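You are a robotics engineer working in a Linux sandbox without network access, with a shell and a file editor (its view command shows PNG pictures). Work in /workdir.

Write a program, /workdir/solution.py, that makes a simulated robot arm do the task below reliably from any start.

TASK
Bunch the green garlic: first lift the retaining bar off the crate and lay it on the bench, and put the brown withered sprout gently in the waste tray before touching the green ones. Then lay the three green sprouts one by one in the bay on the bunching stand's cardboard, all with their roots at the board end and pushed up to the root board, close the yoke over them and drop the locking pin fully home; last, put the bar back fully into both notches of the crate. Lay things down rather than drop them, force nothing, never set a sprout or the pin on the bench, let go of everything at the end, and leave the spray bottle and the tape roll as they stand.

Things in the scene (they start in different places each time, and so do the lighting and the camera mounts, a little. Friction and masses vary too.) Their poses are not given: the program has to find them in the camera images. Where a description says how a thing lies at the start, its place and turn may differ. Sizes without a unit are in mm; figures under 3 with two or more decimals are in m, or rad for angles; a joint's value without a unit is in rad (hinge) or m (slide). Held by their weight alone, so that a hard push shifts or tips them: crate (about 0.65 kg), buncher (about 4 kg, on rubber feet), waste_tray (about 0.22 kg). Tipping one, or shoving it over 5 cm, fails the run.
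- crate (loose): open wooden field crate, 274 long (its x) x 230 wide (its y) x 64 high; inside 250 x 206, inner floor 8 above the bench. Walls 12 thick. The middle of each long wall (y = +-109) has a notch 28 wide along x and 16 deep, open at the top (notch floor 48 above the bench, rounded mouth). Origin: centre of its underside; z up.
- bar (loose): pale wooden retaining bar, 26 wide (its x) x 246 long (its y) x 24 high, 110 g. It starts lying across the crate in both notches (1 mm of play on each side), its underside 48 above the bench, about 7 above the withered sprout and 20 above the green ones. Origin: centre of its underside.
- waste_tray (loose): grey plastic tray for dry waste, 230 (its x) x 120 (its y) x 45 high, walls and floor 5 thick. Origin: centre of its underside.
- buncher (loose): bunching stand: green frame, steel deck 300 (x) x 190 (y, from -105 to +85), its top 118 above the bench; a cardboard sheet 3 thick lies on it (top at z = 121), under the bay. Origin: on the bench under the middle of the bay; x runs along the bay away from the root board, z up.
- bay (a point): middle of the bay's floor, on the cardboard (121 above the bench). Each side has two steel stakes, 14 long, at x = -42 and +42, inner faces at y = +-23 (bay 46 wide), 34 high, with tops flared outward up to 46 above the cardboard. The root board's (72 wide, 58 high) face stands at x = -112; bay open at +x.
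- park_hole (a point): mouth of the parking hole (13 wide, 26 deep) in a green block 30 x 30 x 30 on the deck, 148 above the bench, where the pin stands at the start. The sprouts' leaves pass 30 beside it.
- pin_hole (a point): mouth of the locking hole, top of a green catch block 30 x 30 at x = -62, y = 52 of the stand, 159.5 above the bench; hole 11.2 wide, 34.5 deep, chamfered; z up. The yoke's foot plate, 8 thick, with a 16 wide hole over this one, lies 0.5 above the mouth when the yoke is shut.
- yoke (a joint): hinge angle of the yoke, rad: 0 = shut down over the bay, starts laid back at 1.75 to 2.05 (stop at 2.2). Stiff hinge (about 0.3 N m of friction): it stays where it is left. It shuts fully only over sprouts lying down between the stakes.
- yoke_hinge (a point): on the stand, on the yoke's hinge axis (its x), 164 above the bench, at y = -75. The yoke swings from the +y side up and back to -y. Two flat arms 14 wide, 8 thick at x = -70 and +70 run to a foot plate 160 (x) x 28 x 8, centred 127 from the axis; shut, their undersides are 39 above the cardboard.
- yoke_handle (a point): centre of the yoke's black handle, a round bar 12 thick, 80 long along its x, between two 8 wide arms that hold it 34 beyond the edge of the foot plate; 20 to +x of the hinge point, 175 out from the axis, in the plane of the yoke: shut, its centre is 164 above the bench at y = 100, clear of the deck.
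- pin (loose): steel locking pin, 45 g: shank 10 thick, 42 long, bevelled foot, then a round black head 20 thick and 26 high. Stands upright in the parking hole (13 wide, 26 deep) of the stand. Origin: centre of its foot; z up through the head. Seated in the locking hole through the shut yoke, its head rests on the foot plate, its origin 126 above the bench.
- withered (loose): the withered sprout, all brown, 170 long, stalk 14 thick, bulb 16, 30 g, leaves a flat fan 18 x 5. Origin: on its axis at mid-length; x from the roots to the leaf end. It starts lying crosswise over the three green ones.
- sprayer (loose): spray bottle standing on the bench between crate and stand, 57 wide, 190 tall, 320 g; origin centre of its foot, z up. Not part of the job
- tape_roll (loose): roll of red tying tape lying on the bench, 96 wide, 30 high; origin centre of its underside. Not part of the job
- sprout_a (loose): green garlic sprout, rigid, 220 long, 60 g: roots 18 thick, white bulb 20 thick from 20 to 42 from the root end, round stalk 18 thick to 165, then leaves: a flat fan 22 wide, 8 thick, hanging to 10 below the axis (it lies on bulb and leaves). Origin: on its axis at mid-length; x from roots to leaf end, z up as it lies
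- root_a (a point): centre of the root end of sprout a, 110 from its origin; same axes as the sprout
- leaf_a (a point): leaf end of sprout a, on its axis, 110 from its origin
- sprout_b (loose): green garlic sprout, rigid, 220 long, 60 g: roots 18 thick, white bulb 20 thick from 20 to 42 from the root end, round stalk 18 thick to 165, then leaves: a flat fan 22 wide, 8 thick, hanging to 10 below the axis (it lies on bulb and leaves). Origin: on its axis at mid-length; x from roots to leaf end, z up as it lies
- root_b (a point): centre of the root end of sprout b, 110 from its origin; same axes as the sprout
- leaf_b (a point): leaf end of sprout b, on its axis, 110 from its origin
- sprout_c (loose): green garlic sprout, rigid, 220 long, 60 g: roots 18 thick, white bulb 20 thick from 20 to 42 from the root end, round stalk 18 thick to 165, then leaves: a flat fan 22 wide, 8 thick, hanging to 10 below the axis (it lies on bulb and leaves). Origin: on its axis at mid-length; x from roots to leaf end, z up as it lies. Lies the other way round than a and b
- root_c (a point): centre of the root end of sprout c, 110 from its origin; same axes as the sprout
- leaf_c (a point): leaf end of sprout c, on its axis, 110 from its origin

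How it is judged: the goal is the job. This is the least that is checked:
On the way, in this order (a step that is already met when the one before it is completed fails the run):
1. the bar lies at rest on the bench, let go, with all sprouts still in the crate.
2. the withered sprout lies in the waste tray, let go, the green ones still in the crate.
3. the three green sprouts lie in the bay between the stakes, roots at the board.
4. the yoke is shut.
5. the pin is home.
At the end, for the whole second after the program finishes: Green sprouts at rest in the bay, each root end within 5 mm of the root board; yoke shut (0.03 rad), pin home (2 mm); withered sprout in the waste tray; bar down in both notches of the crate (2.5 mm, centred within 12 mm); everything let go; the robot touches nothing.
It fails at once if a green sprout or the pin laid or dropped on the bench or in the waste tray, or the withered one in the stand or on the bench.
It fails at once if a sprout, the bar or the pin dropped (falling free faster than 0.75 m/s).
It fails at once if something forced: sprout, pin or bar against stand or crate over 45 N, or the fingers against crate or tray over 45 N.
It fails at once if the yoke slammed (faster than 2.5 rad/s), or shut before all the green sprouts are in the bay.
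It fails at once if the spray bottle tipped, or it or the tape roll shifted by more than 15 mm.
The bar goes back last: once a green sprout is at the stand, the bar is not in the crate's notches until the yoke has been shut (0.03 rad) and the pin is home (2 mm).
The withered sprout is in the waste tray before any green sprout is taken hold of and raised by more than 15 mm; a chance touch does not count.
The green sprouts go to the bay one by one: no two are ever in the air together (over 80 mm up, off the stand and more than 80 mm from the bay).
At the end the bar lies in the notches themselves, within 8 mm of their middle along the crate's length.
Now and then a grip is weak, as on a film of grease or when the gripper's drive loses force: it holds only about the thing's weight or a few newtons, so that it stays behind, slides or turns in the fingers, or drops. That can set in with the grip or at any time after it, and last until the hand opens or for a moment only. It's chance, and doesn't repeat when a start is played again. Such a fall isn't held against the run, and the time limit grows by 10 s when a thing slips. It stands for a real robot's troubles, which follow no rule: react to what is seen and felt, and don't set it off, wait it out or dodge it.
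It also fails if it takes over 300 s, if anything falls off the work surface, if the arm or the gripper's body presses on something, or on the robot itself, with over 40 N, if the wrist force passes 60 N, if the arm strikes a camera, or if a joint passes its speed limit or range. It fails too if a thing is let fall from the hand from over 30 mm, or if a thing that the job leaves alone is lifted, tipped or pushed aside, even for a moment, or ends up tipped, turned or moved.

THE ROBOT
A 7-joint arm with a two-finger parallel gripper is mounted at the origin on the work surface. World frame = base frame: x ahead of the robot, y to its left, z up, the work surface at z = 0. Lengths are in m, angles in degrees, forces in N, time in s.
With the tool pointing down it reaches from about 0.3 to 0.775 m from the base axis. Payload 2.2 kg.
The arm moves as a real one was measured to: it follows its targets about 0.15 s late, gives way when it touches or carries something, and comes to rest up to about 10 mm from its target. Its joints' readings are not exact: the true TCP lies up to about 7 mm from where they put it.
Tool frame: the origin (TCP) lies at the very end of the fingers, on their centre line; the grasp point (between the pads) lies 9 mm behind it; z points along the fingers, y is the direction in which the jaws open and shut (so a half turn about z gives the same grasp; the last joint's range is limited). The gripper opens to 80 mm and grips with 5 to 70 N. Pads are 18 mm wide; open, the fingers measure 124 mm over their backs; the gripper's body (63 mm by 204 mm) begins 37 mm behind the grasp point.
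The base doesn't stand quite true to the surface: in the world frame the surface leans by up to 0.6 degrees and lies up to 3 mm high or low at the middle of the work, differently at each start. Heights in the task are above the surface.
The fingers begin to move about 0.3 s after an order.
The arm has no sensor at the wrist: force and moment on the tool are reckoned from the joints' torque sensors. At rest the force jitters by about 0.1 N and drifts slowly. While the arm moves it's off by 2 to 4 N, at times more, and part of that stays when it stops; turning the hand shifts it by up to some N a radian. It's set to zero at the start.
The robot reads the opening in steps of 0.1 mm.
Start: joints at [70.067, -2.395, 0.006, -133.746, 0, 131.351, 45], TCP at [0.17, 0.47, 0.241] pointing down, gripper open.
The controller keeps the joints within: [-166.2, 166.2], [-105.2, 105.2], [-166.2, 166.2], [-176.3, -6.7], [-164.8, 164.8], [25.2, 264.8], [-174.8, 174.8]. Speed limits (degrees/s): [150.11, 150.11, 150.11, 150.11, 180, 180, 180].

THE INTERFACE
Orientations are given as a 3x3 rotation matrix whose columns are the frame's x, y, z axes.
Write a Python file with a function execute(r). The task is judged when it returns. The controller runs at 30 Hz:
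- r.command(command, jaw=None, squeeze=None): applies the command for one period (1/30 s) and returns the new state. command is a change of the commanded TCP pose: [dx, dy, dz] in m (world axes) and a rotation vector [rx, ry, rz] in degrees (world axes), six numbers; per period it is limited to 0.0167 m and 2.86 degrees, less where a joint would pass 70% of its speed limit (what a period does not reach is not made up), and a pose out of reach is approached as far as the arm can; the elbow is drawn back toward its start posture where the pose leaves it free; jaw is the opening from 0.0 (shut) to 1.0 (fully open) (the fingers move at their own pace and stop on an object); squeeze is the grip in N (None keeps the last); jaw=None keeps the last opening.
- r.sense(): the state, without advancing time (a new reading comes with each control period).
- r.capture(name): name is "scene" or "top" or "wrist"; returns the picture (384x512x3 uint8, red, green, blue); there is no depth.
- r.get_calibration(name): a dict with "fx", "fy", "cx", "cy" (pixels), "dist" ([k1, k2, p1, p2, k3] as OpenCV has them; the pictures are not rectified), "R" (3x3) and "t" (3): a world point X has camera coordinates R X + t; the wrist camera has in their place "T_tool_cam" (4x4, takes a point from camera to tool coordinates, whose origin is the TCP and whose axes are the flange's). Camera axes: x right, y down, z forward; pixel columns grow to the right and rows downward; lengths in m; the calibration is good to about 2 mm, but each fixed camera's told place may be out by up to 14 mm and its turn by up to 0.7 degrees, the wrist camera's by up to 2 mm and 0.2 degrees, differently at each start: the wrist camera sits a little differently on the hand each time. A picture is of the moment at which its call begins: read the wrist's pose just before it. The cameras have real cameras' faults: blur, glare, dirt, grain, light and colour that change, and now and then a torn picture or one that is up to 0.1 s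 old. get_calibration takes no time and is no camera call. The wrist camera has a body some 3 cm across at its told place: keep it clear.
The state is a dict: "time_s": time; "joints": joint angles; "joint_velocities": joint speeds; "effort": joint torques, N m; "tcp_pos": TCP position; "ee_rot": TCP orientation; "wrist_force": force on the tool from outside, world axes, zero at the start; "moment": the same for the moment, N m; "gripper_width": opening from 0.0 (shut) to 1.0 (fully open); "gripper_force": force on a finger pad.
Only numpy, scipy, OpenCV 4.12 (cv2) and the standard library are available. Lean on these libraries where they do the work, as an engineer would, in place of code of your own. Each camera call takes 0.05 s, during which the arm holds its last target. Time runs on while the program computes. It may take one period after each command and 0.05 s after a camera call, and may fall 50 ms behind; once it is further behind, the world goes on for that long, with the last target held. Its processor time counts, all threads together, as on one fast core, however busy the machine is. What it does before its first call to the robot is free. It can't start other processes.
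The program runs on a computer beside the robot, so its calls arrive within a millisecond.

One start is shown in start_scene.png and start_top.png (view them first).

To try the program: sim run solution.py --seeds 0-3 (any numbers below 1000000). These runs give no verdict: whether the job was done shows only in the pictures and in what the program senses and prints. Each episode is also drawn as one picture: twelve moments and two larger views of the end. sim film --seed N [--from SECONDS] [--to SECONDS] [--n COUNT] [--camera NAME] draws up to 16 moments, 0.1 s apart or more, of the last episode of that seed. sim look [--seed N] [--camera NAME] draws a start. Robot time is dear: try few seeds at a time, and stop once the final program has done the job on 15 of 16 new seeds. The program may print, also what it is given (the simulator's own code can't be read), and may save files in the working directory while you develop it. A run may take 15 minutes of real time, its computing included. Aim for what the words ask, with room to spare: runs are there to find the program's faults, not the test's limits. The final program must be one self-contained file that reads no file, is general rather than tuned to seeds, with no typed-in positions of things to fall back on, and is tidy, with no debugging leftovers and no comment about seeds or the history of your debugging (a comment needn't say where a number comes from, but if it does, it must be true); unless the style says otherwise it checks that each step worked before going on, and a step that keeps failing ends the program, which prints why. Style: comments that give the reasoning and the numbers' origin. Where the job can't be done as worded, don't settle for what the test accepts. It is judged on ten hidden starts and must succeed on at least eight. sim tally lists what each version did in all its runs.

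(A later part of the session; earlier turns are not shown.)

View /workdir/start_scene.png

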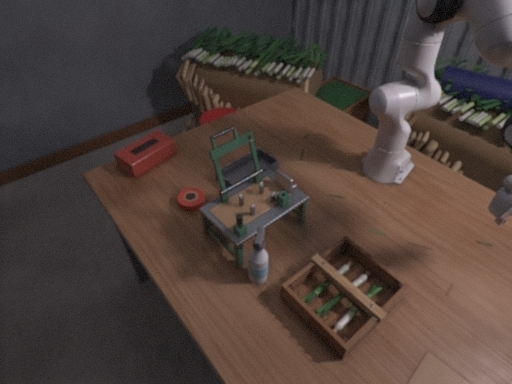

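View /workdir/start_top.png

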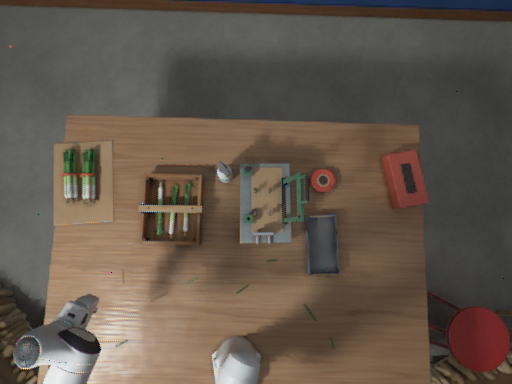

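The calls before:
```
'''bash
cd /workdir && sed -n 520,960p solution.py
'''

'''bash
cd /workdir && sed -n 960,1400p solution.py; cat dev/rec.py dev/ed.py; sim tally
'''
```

```text


def tray_tints(view):
    along = range(-100, 101, 25)
    outside = np.vstack([patch((-135, 135), (-30, 0, 30), 44), patch(along, (-80, 80), 44)])
    return [(view.grey, patch(along, (-45, 0, 45), 32), 0.6), (view.grey, outside, -0.4)]


def bottle_tints(view):
    return [(view.grey, patch(range(-32, 15, 8), (-5, 5), 188), 0.3)]


def bar_tints(view):
    return [(view.pale, patch((-7, 7), range(-115, 116, 23), 24), 0.5),
            (view.pale, patch((-24, 24), range(-115, 116, 23), 24), -0.4)]


def sprout_tints(view):
    white, green = patch(range(-86, -41, 7), (-4, 4), 4), patch(range(4, 95, 10), (-4, 4), 4)
    beyond = patch((-118, -104, 118, 126), (0,), 0)
    return [(view.green, green, 0.5), (view.green, white, -0.3),
            (view.pale * view.grey, white, 0.4), (np.maximum(view.green, view.grey), beyond, -0.15)]


def withered_tints(view):
    """It is as brown as the wood, but shows by what it covers."""
    axis = patch(range(-70, 71, 7), (-4, 4), 4)
    return [(np.maximum(view.green, view.grey), axis, -0.5), (view.pale, axis, 0.15)]


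def overview(view):
    """Rough poses of stand, crate, tray and bottle from the top camera.

    The search covers the arm's reach ahead of it, with the things facing it within 20 degrees.
    """
    middle, span, yaws = at(x=520), (220, 450), np.arange(-21, 22, 3)
    along, grey = range(-100, 101, 25), view.grey

    def find(name, shape, tints, least, yaws=yaws, middle=middle, span=span):
        score, T = search(view, shape, middle, span, 5, yaws, tints)[0]
        if score < least:  # about half of what each scores in the poorest light tried
            raise Failed(f"the top camera does not show the {name}")
        return T

    deck = np.vstack([patch(along, [70], 118), patch((-135, 141), (-70, -40, 0, 40), 118)])
    stand = find("stand", STAND, [(grey, deck, 0.4), (grey, patch(along, (-40, 0), 121), -0.4)], 0.25)
    crate = find("crate", CRATE + BAR.placed(NOTCHES),
                 [(view.green, patch((-70, -40, 40, 70), range(-50, 51, 10), 20), 0.4),
                  (view.pale, patch([0], along, 72), 0.2)], 0.2)
    view.strike_out(Shape().solid((-152, 152), (-107, 87), (112, 165)).placed(stand).boxes)
    view.strike_out(Shape().solid((-137, 137), (-115, 115), (60, 64)).placed(crate).boxes)
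    tray = find("waste tray", TRAY, tray_tints(view), 0.35)
    view.strike_out(Shape().solid((-122, 122), (-67, 67), (0, 45)).placed(tray).boxes)
    bottle = find("spray bottle", BOTTLE,
                  [(grey, np.vstack([circle(8, 110), circle(20, 110)]), 1.5),
                   (grey, circle(60, 110), -1.0)], 0.6,
                  [0], pose((stand[:3, 3] + crate[:3, 3]) / 2), (280, 160))
    return stand, crate, tray, bottle


# ------------------------------------------------------------------------------------------
# The arm
# ------------------------------------------------------------------------------------------

# The joint limits are a Franka FR3's, and its published link sizes (a, d, alpha) reproduce
# the reported TCP.
LINKS = [at(x=a) @ spin(alpha * X) @ at(z=d) for a, d, alpha in (
    (0, 333, 0), (0, 0, -90), (0, 316, 90), (82.5, 0, 90), (-82.5, 384, -90), (0, 0, 90), (88, 0, 90))]
TOOL = at(z=219.4, yaw=-45)
# The task's joint limits less 5 degrees; the elbow also stays well short of stretched.
LOWEST = np.array([-161, -100, -161, -171, -160, 30, -170])
HIGHEST = np.array([161, 100, 161, -45, 160, 260, 170])


def frames(joints):
    """Poses of the seven links and the tool."""
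    T, out = np.eye(4), []
    for link, c, s in zip(LINKS, np.cos(np.radians(joints)), np.sin(np.radians(joints))):
        T = T @ link @ np.array([[c, -s, 0, 0], [s, c, 0, 0], [0, 0, 1, 0], [0, 0, 0, 1]])
        out.append(T)
    return np.array(out + [T @ TOOL])


def jacobian(F):
    """Tool motion (mm, degrees) per degree of each joint."""
    axes = F[:7, :3, 2]
    return np.vstack([np.radians(np.cross(axes, F[7, :3, 3] - F[:7, :3, 3])).T, axes.T])


def posture(T):
    """Link poses for a tool pose, with the elbow upright as the controller keeps it, or None."""
    n = to_numbers(T)
    bearing = np.degrees(np.arctan2(n[1], n[0]))
    joints, free = np.array([bearing, 10, 0, -120, 0, 130, 45 + bearing - n[5]]), [0, 1, 3, 4, 5, 6]
    for _ in range(12):
        F = frames(joints)
        error = gap(T, F[7])
        if norm(error) < 1:
            return F if ((joints > LOWEST) & (joints < HIGHEST)).all() else None
        step = np.linalg.lstsq(jacobian(F)[:, free], error, rcond=None)[0]
        joints[free] += step * min(1, 30 / np.abs(step).max())
    return None


def ease(u):
    u = np.clip(u, 0, 1)
    return u * u * (3 - 2 * u)


class Arm:
    """Moves the tool to within about half a millimetre, by feedback around the soft arm.

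    Logged moves fit a spring (750 N/m and 15 N m/rad at the tool, plus one at each joint)
    with dry friction in the joints. The gains below were tuned on that model.
    """

    # Spring and damper per mm or degree, scaled so that jacobian() turns them into N m.
    TOOL_SPRING = np.r_[[np.degrees(750e-6)] * 3, [np.radians(15)] * 3]
    TOOL_DAMPER = np.r_[[np.degrees(37e-6)] * 3, [np.radians(2)] * 3]
    JOINT_SPRING = np.diag(np.radians([40, 30, 50, 25, 35, 25, 10]))
    JOINT_DAMPER = np.diag(np.radians([4, 6, 5, 5, 3, 2, 1]))
    # N m. Joints 1 and 3 are taken low: the elbow's drift keeps them from sticking.
    FRICTION = np.array([0.35, 1.2, 0.35, 0.9, 1.1, 0.8, 0.37])
    LAG = 5  # periods by which the arm follows its target

    def __init__(self, robot):
        self.robot = robot
        self.zero = np.zeros(7)  # what has to be added to the joints' readings
        self.read(robot.sense())
        self.goal, self.sent = self.T, self.T
        self.trail = deque([self.T] * self.LAG, self.LAG)
        self.trim, self.pull = np.zeros(6), np.zeros(6)  # integral and proportional feedback
        self.heading = np.zeros(7)  # the way each joint was last asked to turn, -1..1
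        self.opening, self.squeeze = 80.0, 20.0
        self.gripped = None  # the opening at which a thing is held
        self.soft = np.zeros((3, 3))  # projects onto the directions left without feedback

    def read(self, state):
        self.time, self.joints = state["time_s"], np.array(state["joints"])
        self.speeds = np.array(state["joint_velocities"])
        self.force, self.width = np.array(state["wrist_force"]), 80 * state["gripper_width"]
        self.pad_force = state["gripper_force"]
        self.links = frames(self.joints + self.zero)
        self.T = self.links[7]
        self.misread = inv(self.T) @ frames(self.joints)[7]

    def rezero(self, zero):
        """Take up a new calibration without moving."""
        before = self.T
        self.zero = zero
        self.read(self.robot.sense())
        self.restart(self.goal @ inv(before) @ self.T)

    def restart(self, goal):
        self.goal = goal
        self.trail.extend([goal] * self.LAG)

    def step(self, goal):
        """One control period towards a goal; returns how far the tool is off its track."""
        J = jacobian(self.links)
        to_joints = np.linalg.pinv(J)
        give = J @ inv((J.T * self.TOOL_SPRING) @ J + self.JOINT_SPRING)  # offset per torque
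        servoed = np.eye(6)
        servoed[:3, :3] -= self.soft

        # Ahead of any error: part of the damping and friction that the move will meet. Damping
        # worth 0.09 s is left in, being the part of the lag that is the same in all directions.
        pace = gap(goal, self.goal) * 30
        rates = to_joints @ pace
        self.heading += (np.sign(rates) - self.heading) * 0.7 * np.minimum(np.abs(rates) / 1.7, 1)
        drag = J.T @ (self.TOOL_DAMPER * pace) + self.JOINT_DAMPER @ rates
        ahead = 0.7 * (give @ drag - 0.09 * pace) + give @ (0.25 * self.FRICTION * self.heading)

        # PID on the tool's error; joints that are off target also get a push sized by their
        # friction, which grows while they stick.
        error = servoed @ gap(self.trail[0], self.T)
        error_rate = gap(self.trail[1], self.trail[0]) * 30 - J @ self.speeds
        push = self.FRICTION * np.tanh(to_joints @ error / ([0.3] * 4 + [0.6] * 3))
        stuck = np.exp(-((self.speeds / 0.45) ** 2))
        calm = 1 - 0.7 * min(1, max(norm(pace[:3]) / 100, norm(pace[3:]) / 15))
        self.trim += servoed @ (calm * error * ([0.16] * 3 + [0.08] * 3) + give @ (0.13 * stuck * push))
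        self.trim = np.clip(self.trim, [-14] * 3 + [-4] * 3, [14] * 3 + [4] * 3)
        self.pull = servoed @ (error * ([0.5] * 3 + [0.35] * 3) + give @ (0.4 * push))
        extra = ahead + self.trim + self.pull + servoed @ (error_rate * ([0.07] * 3 + [0] * 3))

        change = gap(moved(goal @ self.misread, extra), self.sent)
        change /= max(1, norm(change[:3]) / 16, norm(change[3:]) / 2.8)  # the robot's limits
        self.sent, self.goal = moved(self.sent, change), goal
        self.trail.append(goal)
        self.read(self.robot.command([*change[:3] / 1000, *change[3:]], self.opening / 80, self.squeeze))
        if self.gripped is not None and self.width < self.gripped - 5:
            self.gripped = None
            raise Retry("it slipped out of the fingers")
        return error

    def wait(self, seconds):
        for _ in range(round(seconds * 30)):
            self.step(self.goal)

    def settle(self, within=0.6, seconds=1.6):
        """Hold the goal until the tool is still and on it (mm, and half as many degrees)."""
        good = 0
        for _ in range(round(seconds * 30)):
            error = self.step(self.goal)
            close = max(norm(error[:3]), 2 * norm(error[3:])) < within
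            good = good + 1 if close and norm(jacobian(self.links)[:3] @ self.speeds) < 8 else 0
            if good >= 4:
                return

    def move(self, *goals, speed=350):
        """Pass through the goals; each leg starts just before the last one ends."""
        stops = np.array([to_numbers(T) for T in (self.goal, *goals)])
        legs = np.diff(stops, axis=0)
        length, angle = norm(legs[:, :3], axis=1), norm(legs[:, 3:], axis=1)
        # An eased leg peaks at 1.5 times its mean speed; the root holds it to 0.9 m/s2.
        times = np.max([1.5 * length / speed, 1.5 * angle / 75, np.sqrt(6 * length / 900),
                        np.sqrt(6 * angle / 300), np.full(len(legs), 0.1)], axis=0)
        overlap = 0.22 * np.minimum(times[:-1], times[1:]).clip(max=1)
        starts = np.r_[0, np.cumsum(times[:-1] - overlap)]
        usual = self.force
        for k in range(1, int((starts[-1] + times[-1]) * 30) + 2):
            self.step(from_numbers(stops[0] + ease((k / 30 - starts) / times) @ legs))
            if norm(self.force - usual) > 18:  # far above the reading's errors, far below harm
                self.trim[:] = 0
                self.restart(self.T)
                raise Retry("the hand ran into something")

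    def touch(self, direction, distance, force=3.5, speed=22):
        """Creep until something pushes back, `distance` at most; returns whether it did.

        The force reading shifts when the joints start to move, so it is judged against its own
        level some 0.4 s before. The feedback stays off along the direction until firm() is called.
        """
        origin, start, pushes, touched = self.goal, self.T[:3, 3], [], False
        self.soften(direction)
        for k in range(1, int((distance + 25) / speed * 30)):
            self.step(shifted(origin, direction * speed * k / 30))
            pushes.append(-self.force @ direction)
            level = np.median(pushes[:-8][-12:] or pushes[:3])
            touched = np.mean(pushes[-2:]) - level > force
            if touched or (self.T[:3, 3] - start) @ direction + 0.1 * speed > distance:
                break
        # The goal has run ahead of the tool. Taking back the lag, and at about 1 N per mm the
        # contact force, leaves the tool resting where it is.
        self.restart(shifted(self.goal, -direction * (0.1 * speed + force * touched)))
        self.wait(0.2)
        return touched

    def soften(self, *directions):
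        """Turn the feedback off along directions in which something is about to be touched."""
        for direction in directions:
            new = direction - self.soft @ direction
            if norm(new) > 0.5:
                self.soft = self.soft + np.outer(unit(new), unit(new))
        self.trim[:3] += self.soft @ self.pull[:3]
        self.pull[:3] -= self.soft @ self.pull[:3]

    def firm(self):
        """Turn the feedback back on, from where the tool now is."""
        off = self.soft @ (self.goal[:3, 3] - self.T[:3, 3])
        self.trim[:3] += off
        self.soft = np.zeros((3, 3))
        self.restart(shifted(self.goal, -off))

    def jaws(self, opening):
        """Set the opening and wait until the fingers have stopped; the arm gives way to them."""
        self.gripped, self.opening = None, opening
        self.soften(self.T[:3, 1])
        widths = []
        for k in range(90):
            self.step(self.goal)
            widths.append(self.width)
            if k > 13 and np.ptp(widths[-4:]) < 0.15:
                break

    def grip(self, size, squeeze):
        self.squeeze = squeeze
        self.jaws(0)
        if abs(self.width - size) > 4.5:
            raise Retry(f"the fingers closed to {self.width:.1f} mm instead of {size}")
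        if self.pad_force < squeeze / 2:
            raise Retry(f"the fingers press with only {self.pad_force:.1f} N")
        self.gripped = self.width


# ------------------------------------------------------------------------------------------
# Keeping clear
# ------------------------------------------------------------------------------------------

# Rounded boxes (link, spans of the core, radius). The hand's body and camera are from the task
# text; the rest are a Franka's outer sizes, checked against the fixed cameras' pictures.
ARM_PARTS = [(link, Shape().solid(*spans).boxes[0], radius) for link, spans, radius in (
    (7, ((-21, 21), (-99, 99), (-109, -49)), 3),  # body of the hand, which is 63 thick
    (7, ((-22, 22), (-40, 40), (-125, -75)), 10),  # only about the flange
    (7, ((-24, 24), (0, 94), (-144, -118)), 6),  # handle on the last link
    (7, ((0, 0), (0, 0), (-255, -140)), 46),  # last link and its drive
    (4, ((0, 0), (0, 75), (0, 0)), 55),  # wrist
    (4, ((0, 0), (90, 90), (-160, 0)), 38),  # forearm, which passes to one side
    (4, ((0, 0), (0, 0), (-380, -200)), 60),
)]


def distances(points, poses, halves):
    """Signed distance of every point from every box."""
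    local = (points - poses[:, None, :3, 3]) @ poses[:, :3, :3]
    out = np.abs(local) - halves[:, None]
    return norm(np.maximum(out, 0), axis=2) + np.minimum(out.max(2), 0)


class Room:
    """Obstacles, and how near the arm comes to them; forearm: extra margin round that link."""

    def __init__(self, boxes, camera, forearm=0):
        self.parts = [(link, box, radius + forearm * (link == 4)) for link, box, radius in ARM_PARTS]
        self.parts.append((7, (pose(camera), np.zeros(3)), 20))
        self.poses, self.halves = (np.array(column) for column in zip(*boxes))
        wires = []
        for (B, half), axis, a, b in product(boxes, range(3), (-1, 1), (-1, 1)):
            along = np.linspace(-1, 1, int(half[axis] / 5) + 2)
            wires.append(apply(B, np.roll(np.c_[along, 0 * along + a, 0 * along + b], axis, 1) * half))
        self.wires = np.vstack(wires)

    def clearance(self, T, extra=()):
        """Least distance at tool pose T; extra: boxes in tool axes (fingers, a thing held)."""
        links = posture(T)
        if links is None:
            return -100.0
        parts = self.parts + [(7, box, 0) for box in extra]
        poses = np.array([links[link] @ box[0] for link, box, _ in parts])
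        halves, radii = np.array([p[1][1] for p in parts]), np.array([p[2] for p in parts])
        near = self.wires[norm(self.wires - links[6, :3, 3], axis=1) < 330]
        corners = (CORNERS * halves[:, None]) @ poses[:, :3, :3].transpose(0, 2, 1) + poses[:, None, :3, 3]
        # Boxes meet edge to edge or corner to face, so these two tests cover it.
        by_edges = (distances(near, poses, halves) - radii[:, None]).min(initial=100)
        by_corners = distances(corners.reshape(-1, 3), self.poses, self.halves) - np.repeat(radii, 8)
        by_bench = (corners[..., 2] - radii[:, None])[:len(self.parts)].min()
        return min(by_edges, by_corners.min(), by_bench)

    def along(self, path, extra=(), enough=-np.inf):
        """Least distance along a path; stops looking once it is below `enough`."""
        least, stops = np.inf, [to_numbers(T) for T in path]
        for a, b in zip(stops, stops[1:]):
            n = int(max(norm((b - a)[:3]) / 18, norm((b - a)[3:]) / 8)) + 1
            for u in np.arange(n, 0, -1) / n:
                least = min(least, self.clearance(from_numbers(a + u * (b - a)), extra))
                if least < enough:
                    return least
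        return least


def choose(options, clearance, wanted, least, what):
    """The first option with the wanted clearance, else the roomiest if it has the least."""
    best, most = None, -np.inf
    for option in options:
        room = clearance(option, most)
        if room >= wanted:
            return option
        if room > most:
            best, most = option, room
    if most < least:
        raise Failed(f"no room to {what} (clearance {most:.0f} mm)")
    return best


# ------------------------------------------------------------------------------------------
# The job
# ------------------------------------------------------------------------------------------

GOOD = 0.2  # fit quality from which a thing counts as seen; true fits give 0.35 to 0.8
LOCAL = (4, 4, 2, 0.25, 0.25, 0.6)  # slack when a thing that has been found is seen again
# How far behind the fingertips a sprout's axis is held. Any deeper, and the hand's body meets
# the crate's walls, or a fingertip the floor or the sprout's neighbour in the bay.
DEPTH = 5.5
AT_BOARD = -2  # x, on the stand, of a sprout whose root end is at the board
# Where along a green sprout to grip it, best first: the fingers must fit between the stakes.
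OFFSETS = (-2, -11, 7, -20)


class Job:
    def __init__(self, robot):
        self.robot, self.arm = robot, Arm(robot)
        self.lens = robot.get_calibration("wrist")
        told = np.array(self.lens["T_tool_cam"])
        self.mount = pose(1000 * told[:3, 3], told[:3, :3])
        self.top = self.stand = self.crate = self.tray = self.bottle = None
        self.bar = None  # None while it is in the hand or lost
        self.yoke = 110.0  # its angle; the middle of the starting range until it has been seen
        self.pin = PARKED  # on the stand; None while it is in the hand or lost
        self.laid = []  # poses, on the stand, of the sprouts in the bay
        self.load = None  # (shape, pose in tool axes) of the thing in the hand
        self.left_at = None  # where the thing in work last left the hand
        self.spare = 50  # y, in the crate, at which a sprout can be laid back
        self.way_out = []  # the poses by which the hand came into a narrow place

    # ---- looking

    def picture(self, camera):
        """The median of three pictures, which drops a torn or late one and some noise."""
        a, b, c = (self.robot.capture(camera) for _ in range(3))
        return np.maximum(np.minimum(a, b), np.minimum(np.maximum(a, b), c))

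    def look(self, within=1.5, patience=0.9):
        self.arm.settle(within, patience)
        before, picture = self.arm.joints, self.picture("wrist")
        self.arm.read(self.robot.sense())
        view = View(picture, self.lens, np.eye(4))
        view.joints, view.opening = (before + self.arm.joints) / 2, self.arm.width
        return self.aim(view)

    def aim(self, view):
        """Give a wrist view its pose, by the present calibration."""
        view.tool = frames(view.joints + self.arm.zero)[7]
        view.T, view.boxes = view.tool @ self.mount, fingers(view.opening).placed(view.tool).boxes
        return view

    def look_from(self, frame, x, y, z, yaw=0.0):
        self.travel(self.lookout(frame, x, y, z, yaw))
        return self.look()

    def yoke_pose(self, angle=None):
        return self.stand @ HINGE @ spin((self.yoke if angle is None else angle) * X)

    def boxes(self, but=(), padding=None):
        """The boxes of everything that stands about, some of them grown by a padding."""
        things = [("stand", STAND, self.stand), ("yoke", YOKE, self.yoke_pose()),
                  ("crate", CRATE, self.crate), ("tray", TRAY, self.tray), ("bar", BAR, self.bar),
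                  ("bottle", BOTTLE + BOTTLE_BODY, self.bottle),
                  ("pin", PIN, None if self.pin is None else self.stand @ self.pin)]
        things += [("sprouts", SPROUT, self.stand @ T) for T in self.laid]
        return [(B, half + (padding or {}).get(name, 0)) for name, shape, T in things
                if T is not None and name not in but for B, half in shape.placed(T).boxes]

    def held_boxes(self):
        return [] if self.load is None else self.load[0].placed(self.load[1]).boxes

    def in_the_way(self, view, *but):
        return self.boxes(but) + [(view.tool @ B, half) for B, half in self.held_boxes()]

    def see_stand(self, view):
        """Fit the stand afresh: what is measured close by shares the arm's errors there."""
        shape, parts = STAND, ["stand"]
```

```text
        shape, parts = STAND, ["stand"]
        if self.yoke == 0:
            shape, parts = STAND + YOKE.placed(HINGE), ["stand", "yoke"]
        others = self.in_the_way(view, *parts)
        found = fit([view], shape, self.stand, LOCAL, (7, 5, 3, 2, 2), others)
        if found.quality < 1.5 * GOOD:
            start = search(view, shape, self.stand, (15, 15), 1.5, range(-4, 5), others=others)[0][1]
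            found = fit([view], shape, start, LOCAL, others=others)
        if found.quality < GOOD:
            raise Retry("the stand is not where it was")
        self.stand = found.T

    def see_crate(self, view):
        others = self.in_the_way(view, "crate")
        nearby = search(view, CRATE, self.crate, (15, 15), 1.5, range(-4, 5), others=others)[0][1]
        found = best_fit([view], CRATE, (self.crate, nearby), LOCAL, others=others)
        if found.quality < 0.75 * GOOD:  # wood on wood: the faintest edges of all
            raise Retry("the crate is not where it was")
        self.crate = found.T

    def see_yoke(self, views, angles):
        found = best_fit(views, YOKE, [self.yoke_pose(a) for a in angles], (0.5, 0.5, 0.5, 2, 0, 0),
                         reaches=(6, 4, 2), others=STAND.placed(self.stand).boxes)
        if found.quality < GOOD:
            raise Retry("the yoke cannot be made out")
        self.yoke = turn_of((inv(self.stand) @ found.T)[:3, :3])[0]

    def see_load(self, view):
        """Measure how far the thing in the hand has slid or turned; returns the turn."""
        shape, held = self.load
        pivot = at(z=-DEPTH)

        def turned(angle):
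            return view.tool @ pivot @ spin(angle * Y) @ inv(pivot) @ held

        slack = (2, 0.5, 2, 0, 6, 0.5)
        found = fit([view], shape, turned(0), slack, (8, 5, 3, 2))
        if found.quality < 0.5:
            other = best_fit([view], shape, map(turned, range(-80, 81, 10)), slack, reaches=(8, 5, 3, 2))
            if other.quality > found.quality + 0.15:
                found = other
        now = inv(view.tool) @ found.T
        angle = gap(now, held)[4]
        if abs(angle) < 7:  # within the measuring error, and put right by laying it down
            return 0.0
        self.load = shape, now
        return angle

    def find_fallen(self, name, shape, tints, heights, known=()):
        """Find a long thing that fell from the hand, lying anyhow at about one of the heights.

        One view gives its place for an assumed height. A second, from the side, tells which
        height and slope are right. `known`: boxes of things that look like it.
        """
        where = at(*self.left_at[:2, 3])
        views = [self.look_from(where, 50, y, 380) for y in (90, 10)]
        view, others, along = views[-1], self.boxes(["bar", "sprouts"]), Y if shape is BAR else X
        view.strike_out([*known, *YOKE.placed(self.yoke_pose()).boxes])
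        yaws = range(0, 180 if shape is BAR else 360, 6)
        rough = [search(view, shape, shifted(where, z * Z), (170, 170), 3, yaws, tints(view))[0] for z in heights]
        starts = []
        for _, T in sorted(rough, key=lambda found: -found[0])[:2]:
            rays = [(p - view.eye) / (p - view.eye)[2] for p in apply(T, (-70 * along, 70 * along))]
            for rise, slope in product((-20, 0, 20), (0, -12, 12, -25, 25, -42, 42)):
                a, b = (view.eye + ray * (T[2, 3] + rise + side * slope - view.eye[2])
                        for ray, side in zip(rays, (-1, 1)))
                tip = np.degrees(np.arcsin(unit(b - a)[2])) * np.cross(along, Z)
                yaw = np.degrees(np.arctan2(*(b - a)[1::-1])) - 90 * along[1]
                starts.append(at(*(a + b) / 2, yaw) @ spin(tip))
        slack = (6, 6, 10, *(6 * (1 - along)))
        found = best_fit(views, shape, starts, slack, reaches=(5, 3), others=others)
        found = fit(views, shape, found.T, slack, others=others)
        if found.quality < 1.25 * GOOD:
            raise Retry(f"the {name} is not to be found")
        return found.T

    # ---- moving about

    def room(self, *but, also=(), forearm=0):
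        """The obstacles; the bottle and the yoke, which the least touch moves, get a margin."""
        return Room(self.boxes(but, {"bottle": 7, "yoke": 4}) + list(also), self.mount[:3, 3], forearm)

    def lookout(self, frame, x, y, z, yaw=0.0):
        """A pose to look from; far out, the hand leans towards the base to get there."""
        T = frame @ hand(x, y, z, yaw)
        outward = unit(T[:3, 3] * [1, 1, 0])
        T = shifted(T, outward * max(0, 300 - norm(T[:2, 3])))
        for lean in range(0, 36, 5):
            leant = moved(T, np.r_[0, 0, 0, lean * np.cross(outward, Z)])
            if posture(shifted(leant, 20 * unit(T[:3, 3]))) is not None:
                return leant
        raise Failed("a place to look from is out of reach")

    def travel(self, *goals):
        """Go through the goals, on each leg straight if that is clear and else over the top.

        On long swings the controller tips the elbow by up to 15 degrees, which moves the
        forearm by some 25; and at full speed the tool strays up to 10 from its path.
        """
        room = self.room(forearm=25)
        extra = fingers(max(self.arm.width, self.arm.opening)).boxes + self.held_boxes()
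        path = [self.arm.goal]
        for goal in goals:
            a, b = path[-1], goal
            routes = [[a, b]]
            for z in range(int(min(a[2, 3], b[2, 3])) + 30, 470, 35):
                over = [shifted(T, (z - T[2, 3]) * Z) for T in (a, b) if z > T[2, 3] + 10]
                routes.append([a, *over, b])
            if self.room().clearance(b, extra) < -3:
                raise Failed("there is no room where the arm has to go")
            wanted = min(15, room.clearance(a, extra) - 1, room.clearance(b, extra) - 1)
            path += choose(routes, lambda route, most: room.along(route, extra, min(most, wanted)),
                           wanted, min(wanted - 3, 0), "move the arm")[1:]
        self.arm.move(*path[1:])

    def enter(self, *path, speed=120):
        """Go into a narrow place, noting the way."""
        self.way_out += [self.arm.goal, *path]
        self.arm.move(*path, speed=speed)

    def leave(self, rise):
        """Straight up, then back out along the part of the way in that lies higher."""
        self.arm.firm()
        first = shifted(self.arm.goal, rise * Z)
        path = [T for T in self.way_out[::-1] if T[2, 3] > first[2, 3] + 5]
        self.way_out = []
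        self.arm.move(first, speed=90)
        if path:
            self.arm.move(*path, speed=180)

    def take(self, shape, T, size, squeeze):
        """Close on the thing at T. The jaws centre its long axis and square it up."""
        self.left_at = T
        self.arm.grip(size, squeeze)
        held = inv(self.arm.T) @ T
        axis = held[:3, 1 if shape is BAR else 2 if shape is PIN else 0]
        square = turn(np.degrees(np.cross(axis, unit(axis * [1, 0, 1]))))
        self.load = shape, pose(held[:3, 3] * [1, 0, 1], square @ held[:3, :3])

    def let_go(self, opening):
        self.left_at, self.load = self.arm.T @ self.load[1], None
        self.arm.jaws(opening)

    def attempt(self, what, step, tries=5):
        """Run a step until it has worked. Steps look for their thing anew, or go on with it in hand."""
        trouble = False
        for _ in range(tries):
            try:
                if trouble:
                    self.back_off()
                remark = step()
                print(f"{self.arm.time:5.1f} s  done: {what} ({remark})")
                return
            except Retry as why:
                print(f"{self.arm.time:5.1f} s  trouble, trying to {what}: {why}")
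                trouble = True
        self.arm.wait(0.5)
        raise Failed(f"could not {what} in {tries} tries")

    def back_off(self):
        """After trouble: give up a grip that has failed, and get clear."""
        if self.load is not None and self.arm.gripped is None:
            self.let_go(26)
        elif self.load is None and self.arm.opening == 0:
            self.arm.jaws(max(self.arm.width + 6, 26))
        self.leave(20)

    # ---- the survey

    def survey(self):
        """Find everything, and calibrate the arm and the wrist camera on the way."""
        top = self.robot.get_calibration("top")
        self.top = View(self.picture("top"), top, inv(pose(1000 * np.array(top["t"]), top["R"])))
        self.stand, self.crate, self.tray, self.bottle = overview(self.top)

        # The fingertips' place in the picture tells how the camera sits on the hand.
        view = View(self.picture("wrist"), self.lens, self.mount)
        starts = [at(x, y) for x, y in product((-1.5, 1.5), (-1, 2))]
        tips = best_fit([view], FINGERTIPS, starts, (2, 2, 2, 0, 0, 0), reaches=(6, 4, 2, 2))
        if tips.quality > GOOD:
            self.mount = inv(tips.T) @ self.mount

        # Views with the hand turned three ways tell the joints' errors apart. Near the stand
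        # they are from 400 up, 55 over the raised yoke.
        shapes = STAND, CRATE + BAR.placed(NOTCHES)
        places, views, sightings = [self.stand, self.crate], [], []
        for k, *spot in ((1, 0, 50, 330, 90), (1, 40, -120, 380, 0), (0, 40, -130, 410, 0),
                         (0, 0, -230, 410, -75), (0, 55, 30, 400, 0), (0, -20, 130, 380, 90)):
            self.arm.move(self.lookout(upright(places[k]), *spot))
            view = self.look(3)
            views.append(view)
            for k, shape in enumerate(shapes):
                if view.sees(apply(places[k], shape.edges[::5, :3])).mean() < 0.55:
                    continue
                start = search(view, shape, upright(places[k]), (45, 45), 3, np.arange(-6, 7, 1.5))[0][1]
                found = fit([view], shape, start, (10, 10, 10, 2, 2, 3), (6, 5, 4, 3, 2, 2))
                if found.quality > 1.5 * GOOD:
                    sightings.append((k, view.joints, inv(view.T) @ found.T, found.information))
                    places[k] = at(*found.T[:2, 3], 0, yaw_of(found.T))
        if min(sum(s[0] == k for s in sightings) for k in (0, 1)) < 2:
            raise Failed("the wrist camera cannot make out the stand and the crate")
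        tray, bottle = (inv(self.stand) @ T for T in (self.tray, self.bottle))
        self.calibrate(places, sightings)
        views = [self.aim(view) for view in views]
        self.bar = self.crate @ NOTCHES
        self.see_yoke(views, range(98, 124, 3))
        self.tray = self.find(views, "tray", TRAY, self.stand @ tray, range(-6, 7, 2), tray_tints)
        self.bottle = self.find(views, "bottle", BOTTLE, self.stand @ bottle, range(-180, 180, 10), bottle_tints)

    def calibrate(self, places, sightings):
        """Joint zero errors and the poses of stand and crate that best explain all sightings."""
        # No sighting is trusted to better than 0.4 mm and 0.1 degrees, however sharp.
        floor = np.diag([0.4] * 3 + [0.1] * 3) ** 2
        weights = [np.linalg.cholesky(inv(inv(s[3] + 1e-3 * np.eye(6)) + floor)).T for s in sightings]

        def unpack(x):
            # The first joint's error turns the whole world alike, so it does not matter.
            return np.r_[0, x[:6]], [places[0] @ nudge(x[6:12]), places[1] @ nudge(x[12:])]

        def misfit(x):
            zero, things = unpack(x)
            out = [x[:6] / [0.5, 0.5, 0.5, 1, 1, 1.5]]  # the errors' likely sizes
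            for (k, joints, seen, _), weight in zip(sightings, weights):
                error = inv(frames(joints + zero)[7] @ self.mount @ seen) @ things[k]
                out.append(weight @ gap(error, np.eye(4)))
            # Both stand on one flat bench.
            between = gap(inv(things[0]) @ things[1], np.eye(4))
            return np.concatenate(out + [between[2:5] / [0.7, 0.1, 0.1]])

        zero, (self.stand, self.crate) = unpack(least_squares(misfit, np.zeros(18), lambda x: approx_fprime(x, misfit, 0.02), loss="soft_l1", max_nfev=15).x)
        self.arm.rezero(zero)

    def find(self, views, name, shape, rough, yaws, tints):
        """Refine the top camera's pose of a thing on the bench, in all the survey's views."""
        others, starts = self.boxes([name]), []
        for view in sorted(views, key=lambda v: -len(v.outline(shape, rough, others)[0]))[:3]:
            starts.append(search(view, shape, rough, (30, 30), 2.5, yaws, tints(view), others)[0][1])
        found = best_fit(views, shape, starts, (5, 5, 1, 0, 0, 5), others=others)
        if found.quality < 0.6 * GOOD:
            raise Failed(f"the wrist camera cannot make out the {name}")
        return found.T

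    # ---- the bar

    def take_bar(self):
        """Grip the bar in its middle, 14 deep: well above the withered sprout under it."""
        if self.bar is None:
            self.bar = self.find_fallen("bar", BAR, bar_tints, (0, 28, 56))
        if self.bar[0, 0] < 0:
            self.bar = self.bar @ at(yaw=180)
        self.arm.opening = 46
        view = self.look_from(upright(self.bar), 0, 20, 170, 90)
        others, expected, self.bar = self.boxes(["bar"]), self.bar, None
        start = search(view, BAR, expected, (10, 14), 1, range(-3, 4), bar_tints(view), others)[0][1]
        found = fit([view], BAR, start, (2, 2, 1, 0.4, 0.1, 1), others=others)
        if found.quality < 1.5 * GOOD:
            self.left_at = expected
            raise Retry("the bar is not where it was")
        self.bar, grasp = found.T, found.T @ hand(0, 0, 10, 90)
        if self.room("bar").clearance(grasp, fingers(46).boxes) < 0:
            grasp = self.bar_grasp_aside()
        self.arm.move(shifted(grasp, 40 * Z), speed=250)
        self.arm.move(grasp, speed=70)
        self.arm.settle()
        self.take(BAR, self.bar, 26, 35)
        self.bar = None
        self.leave(45)

    def bar_grasp_aside(self):
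        """For a bar that has fallen close to something: off its middle, or leaning."""
        room = self.room("bar")
        options = [self.bar @ hand(0, along, 18, 90, pitch=pitch, depth=6)
                   for along, pitch in product((0, 25, -25, 50, -50), (0, 7, -7, 13, -13))]
        return choose(options, lambda T, _: room.clearance(T, fingers(46).boxes), 3, -2, "grip the bar")

    def bar_off(self):
        if self.load is None:
            self.take_bar()
        room, held = self.room(), self.load[1]
        extra = fingers(46).boxes + self.held_boxes()
        spots = sorted(product(range(-290, -160, 20), range(0, 241, 30)), key=norm)

        def free(spot, _):
            T = self.crate @ at(*spot)
            if norm(T[:2, 3]) < 360:  # too near the base to work at
                return -100
            under = self.top.project(apply(T, patch((-30, 0, 30), range(-140, 141, 20), 0)))
            bare = sample(np.maximum(self.top.grey, self.top.green), under).mean() < 0.5
            return room.clearance(T @ inv(held), extra) - 20 * (not bare)

        spot = self.crate @ at(*choose(spots, free, 30, 3, "lay the bar down"))
        self.travel(shifted(spot, 90 * Z) @ inv(held))
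        self.arm.move(shifted(spot, 20 * Z) @ inv(held), speed=170)
        self.arm.settle(3, 0.3)
        # Fingertips 10 above the bar's underside: 7 too far still leaves them off the bench.
        felt = self.arm.touch(-Z, 27)
        self.let_go(46)
        self.bar = self.crate @ at(*(inv(self.crate) @ self.left_at)[:2, 3], 0,
                                   yaw_of(inv(self.crate) @ self.left_at))
        self.leave(40)
        view = self.look_from(self.bar, 0, 20, 170, 90)
        found = fit([view], BAR, self.bar, (3, 4, 1, 0.3, 0.1, 1), (7, 5, 3, 2, 2), self.boxes(["bar"]))
        if found.quality < 1.5 * GOOD:
            self.bar = None
            raise Retry("the bar is not where it was laid")
        self.bar = found.T
        return "felt and seen" if felt else "seen"

    def bar_back(self):
        if self.load is None:
            self.take_bar()
        held = self.load[1]
        self.travel(self.crate @ at(z=170) @ inv(held))
        self.see_crate(self.look())
        self.arm.move(self.crate @ at(z=82) @ inv(held), speed=150)
        self.arm.settle(0.7, 1.2)
        # The rounded mouths guide the bar; it takes some force to slide the crate into line.
        self.arm.touch(-Z, 82 - 48 + 7, force=7)
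        self.let_go(46)
        self.leave(30)
        view = self.look_from(self.crate, 0, 20, 220, 90)
        self.see_crate(view)
        starts = [self.crate @ at(0, y, 48 + abs(rise)) @ spin(0.53 * rise * X)
                  for y, rise in product((0, -6, 6), (0, -8, 8))]  # one end may be up on a wall
        found = best_fit([view], BAR, starts, (2, 4, 3, 1.5, 0.1, 1), others=self.boxes())
        ends = apply(inv(self.crate) @ found.T, [(0, -109, 0), (0, 109, 0)]) - (0, 0, 48)
        aside, centre, high = np.abs(ends[:, 0]).max(), ends[:, 1].mean(), ends[:, 2].max()
        self.bar = found.T if found.quality > 1.5 * GOOD else None
        # The notch is only 2 wider than the bar, so a bar in line with it cannot stay up.
        if self.bar is None or high > 6 or aside > 3 or abs(centre) > 8:
            raise Retry("the bar is not down in both notches")
        return f"{centre:+.1f} mm off centre, higher end {high:+.1f} mm"

    # ---- picking up sprouts

    def pick(self, shape, T, size, offsets, others=()):
        """Grip the sprout at T on its stalk, at the first of the offsets along it that has room.

        In the crate the hand's body would land on a wall. Leaning lifts it over the near one;
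        for a sprout in the middle it also stands a little aside, and the jaws draw the sprout over.
        """
        room = self.room(also=others)
        level = upright(T) @ spin(-slope_of(T) * Y)
        options = product(offsets, (0, 6, -6, 9, -9, 12, -12, 16, -16), (0, 7, -7, 14, -14), (0, 14, -14))
        options = sorted(options, key=lambda o: 7 * offsets.index(o[0]) + np.abs(o[1:]) @ [1, 0.6, 2])

        def grasp(offset, lean, aside, twist):
            return level @ hand(offset, aside, 0, twist, lean, depth=DEPTH), size + 2 * abs(aside) + 14

        def clearance(option, most):
            goal, opening = grasp(*option)
            tips = fingers(opening).placed(at(z=-5)).boxes  # the very tips may touch the floor
            least = room.clearance(goal, tips)
            return least if least < most else min(least, room.along([shifted(goal, 60 * Z), goal], tips, most))

        goal, self.arm.opening = grasp(*choose(options, clearance, 2.5, -4, "grip the sprout"))
        self.travel(shifted(goal, 60 * Z))
        self.enter(shifted(goal, 20 * Z), speed=140)
        self.arm.settle(1.0, 0.9)
        self.arm.touch(-Z, self.arm.T[2, 3] - goal[2, 3], speed=25)
        if self.arm.T[2, 3] - goal[2, 3] > DEPTH - 1:
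            raise Retry("the hand was stopped short of the sprout")
        self.take(shape, T, size, 30)
        self.leave(80)

    def keep_level(self, view, back_at):
        """A sprout that has turned in the fingers is laid back in the crate, to be gripped anew.

        Its lower end is set down first. With the grip eased, the hand then goes round that end,
        so that the sprout turns level between the pads.
        """
        if self.see_load(view) == 0:
            return
        (shape, held), yaw = self.load, yaw_of(inv(self.crate) @ self.arm.T)
        frame = self.crate @ at(*back_at, 90 * round(yaw / 90) if shape is WITHERED else 180 * round(yaw / 180))
        droop, half = np.arcsin(held[2, 0]), 85 if shape is WITHERED else 110
        side = np.sign(droop)
        reach, lean = half + side * held[0, 3], -9 * np.sign((inv(frame) @ self.crate)[1, 3] * -1) * (shape is SPROUT)
        arc = [frame @ hand(side * (half - 8 - reach * np.cos(a)), 0, reach * np.sin(a) + 6, lean=lean, depth=DEPTH)
               for a in np.linspace(abs(droop), 0, 5)]
        self.travel(shifted(arc[0], 90 * Z))
        self.arm.move(arc[0], speed=70)
        self.arm.squeeze = 6
        self.arm.move(*arc[1:], speed=60)
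        self.arm.touch(-Z, 7)
        self.let_go(30)
        self.leave(60)
        raise Retry("the sprout turned in the fingers")

    # ---- the withered sprout

    def way_into_tray(self, x, y, lean, short, yaw, offset, depth=DEPTH):
        """Tool poses down to `short` above the tray's floor; higher up the hand can lean more."""
        high = max(2.5 * lean, -28)
        steps = ((-60, -85, 120, high), (0, -40, 85, high), (0, 0, 62, high),
                 (0, 0, 27 + short, lean), (0, 0, 13 + short, lean))
        return [self.tray @ at(x + dx, y + dy, z, yaw) @ hand(offset, lean=angle, depth=depth)
                for dx, dy, z, angle in steps]

    def plan_tray(self, offsets):
        """Where in the tray to lay the sprout, how to lean, and where along it to grip.

        The yoke may hang out over the tray at the height of the wrist. Then the sprout goes to
        the tray's near end and far side, is held nearer its roots, and the hand leans away. A
        strong lean lands the hand's body on the rim while the sprout is still a little short
        of the floor, so that comes last.
        """
        room = Room(self.boxes((), {"yoke": 9, "stand": 6}), self.mount[:3, 3], forearm=3)
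        sides = (0, 0, 0), (-12, 0, 0), (-12, -6, 1), (-12, -12, 4), (-9, -18, 8), (-8, -26, 13)
        options = [(x, *side, yaw, offset)
                   for x, side, yaw, offset in product((0, -13), sides, (0, 6, -6), offsets)]
        options.sort(key=lambda o: np.abs(o) @ [0.5, 0.5, 1, 6, 2, 0.6])
        return choose(options, lambda o, most: room.along(self.way_into_tray(*o)[:0:-1], fingers(22).boxes, most),
                      0, -5, "reach into the tray")

    def see_withered(self, view, frame, span, yaws):
        others = self.boxes()
        yaws = [*yaws, *(yaw + 180 for yaw in yaws)]
        score, start = search(view, WITHERED, frame, span, 1.2, yaws, withered_tints(view), others)[0]
        found = fit([view], WITHERED, start, (2, 2, 0.5, 0, 0.5, 2), (4, 3, 2), others)
        return found.T if found.quality > 1.5 * GOOD else None

    def take_withered(self):
        try:
            offset = self.plan_tray((0, -40))[-1]
        except Failed:
            self.swing_yoke(103)  # still as far open as it may be at the start
            offset = self.plan_tray((0, -40))[-1]
        T = None
        if self.left_at is None or np.abs((inv(self.crate) @ self.left_at)[:2, 3]).max() < 140:
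            view = self.look_from(self.crate, 0, 10, 170, 90)
            self.see_crate(view)
            wide = self.left_at is not None
            T = self.see_withered(view, self.crate @ at(z=34), (30 + 50 * wide, 18 + 10 * wide),
                                  range(76 - 20 * wide, 105 + 20 * wide, 2))
        if T is None and self.left_at is None:
            raise Retry("the withered sprout is not to be seen")
        if T is None:
            T = self.find_fallen("withered sprout", WITHERED, withered_tints, (8, 40, 130))
            if self.in_tray(T):
                return
# development wrapper: runs solution.py and records what it saw and did
import pickle,traceback,sys,time
exec(compile(open('/workdir/solution.py').read(),'solution.py','exec'))
np.set_printoptions(precision=2,suppress=True,linewidth=190)
REC=dict(views=[],log=[],fits=[],ev=[]);CUR={}
_vi=View.__init__
def vi(s,p,l,T,boxes=()):
    _vi(s,p,l,T,boxes);s.idx=len(REC['views']);s.picture=p;s.lens=l;s.t=CUR['r'].sense()['time_s'];REC['views'].append(s)
View.__init__=vi
_fit=fit
def fit(views,shape,start,*a,**k):
    f=_fit(views,shape,start,*a,**k);REC['fits'].append(([v.idx for v in views],[v.T for v in views],shape.edges,shape.boxes,start,f.T,f.quality,k.get('others',a[2] if len(a)>2 else ()),sys._getframe(1).f_code.co_name));return f
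_bf=best_fit
def best_fit(*a,**k):
    n=len(REC['fits']);f=_bf(*a,**k);b=max(REC['fits'][n:],key=lambda x:x[6]);REC['fits'][n:]=[b[:-1]+(sys._getframe(1).f_code.co_name,)];return f
_st=Arm.step
def st(s,g):
    try: return _st(s,g)
    finally: REC['log'].append((s.time,s.T,g,s.force,s.width,s.pad_force,s.trim.copy(),s.joints,sys._getframe(1).f_code.co_name))
Arm.step=st
def ev(cls,name):
    f=getattr(cls,name)
    def g(s,*a,**k):
        t=CUR['r'].sense()['time_s'];o=f(s,*a,**k);j=CUR['j']
        REC['ev'].append((name,t,j.arm.time,a if name in('touch','grip') else None,o if name=='touch' else None,j.arm.T,j.arm.width,j.stand,j.crate,j.tray));return o
    setattr(cls,name,g)
for n in('touch','grip','settle'):ev(Arm,n)
_ch=choose
def choose(options,clearance,wanted,least,what):
    seen=[]
    def c(o,m):v=clearance(o,m);seen.append(v);return v
    t=time.process_time();o=_ch(options,c,wanted,least,what);REC.setdefault('ch',[]).append((CUR['j'].arm.time,what,len(seen),max(seen),wanted,time.process_time()-t,o if isinstance(o,tuple) else len(o) if isinstance(o,list) else '')) ;return o
_se=search
def search(*a,**k):
    o=_se(*a,**k);REC.setdefault('se',[]).append((a[0].t,sys._getframe(1).f_code.co_name,[round(x[0],2) for x in o]));return o
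_ji=Job.__init__
def ji(s,r):CUR['j']=s;_ji(s,r)
Job.__init__=ji
_ex=execute
def execute(r):
    CUR['r']=r;tag=int(abs(r.get_calibration('top')['t'][0])*1e6)%100000
    try:_ex(r)
    except Exception:print(traceback.format_exc())
    j=CUR['j'];REC['views']=[dict(picture=v.picture,lens=v.lens,T=v.T,boxes=v.boxes,t=v.t,tool=getattr(v,'tool',None)) for v in REC['views']]
    REC['job']={k:getattr(j,k) for k in('stand','crate','tray','bottle','bar','yoke','mount','laid')};REC['zero']=j.arm.zero
    pickle.dump(REC,open(f'/workdir/dev/d/r_{tag}.pkl','wb'));print('rec',tag,'zero',j.arm.zero,'stand moved',gap(j.stand,REC['ev'][7][7]),'crate moved',gap(j.crate,REC['ev'][7][8]))
s=open('/workdir/solution.py').read()
def rep(a,b):
    global s
    assert s.count(a)==1,(s.count(a),a); s=s.replace(a,b)
def between(a,b,new):
    global s
    assert s.count(a)==1,(s.count(a),a)
    i=s.index(a);j=s.index(b,i); s=s[:i]+new+s[j:]
def save(): open('/workdir/solution.py','w').write(s)
version 1, dev/g1.py: 1 runs, on seeds 3; peak wrist force 2 N, highest fall 0 mm, largest shift of a thing to be left alone 0 mm
version 2, dev/g2.py: 1 runs, on seeds 3; peak wrist force 2 N, highest fall 0 mm, largest shift of a thing to be left alone 0 mm
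version 3, dev/g3.py: 12 runs, on seeds 10-21; peak wrist force 0 N, highest fall 0 mm, largest shift of a thing to be left alone 0 mm
version 4, dev/rec.py: 3 runs, on seeds 3; peak wrist force 12 N, highest fall 1 mm, largest shift of a thing to be left alone 0 mm
version 5, dev/rec.py: 4 runs, on seeds 3-6; peak wrist force 16 N, highest fall 4 mm, largest shift of a thing to be left alone 0 mm
The program as it stands hasn't run.
```

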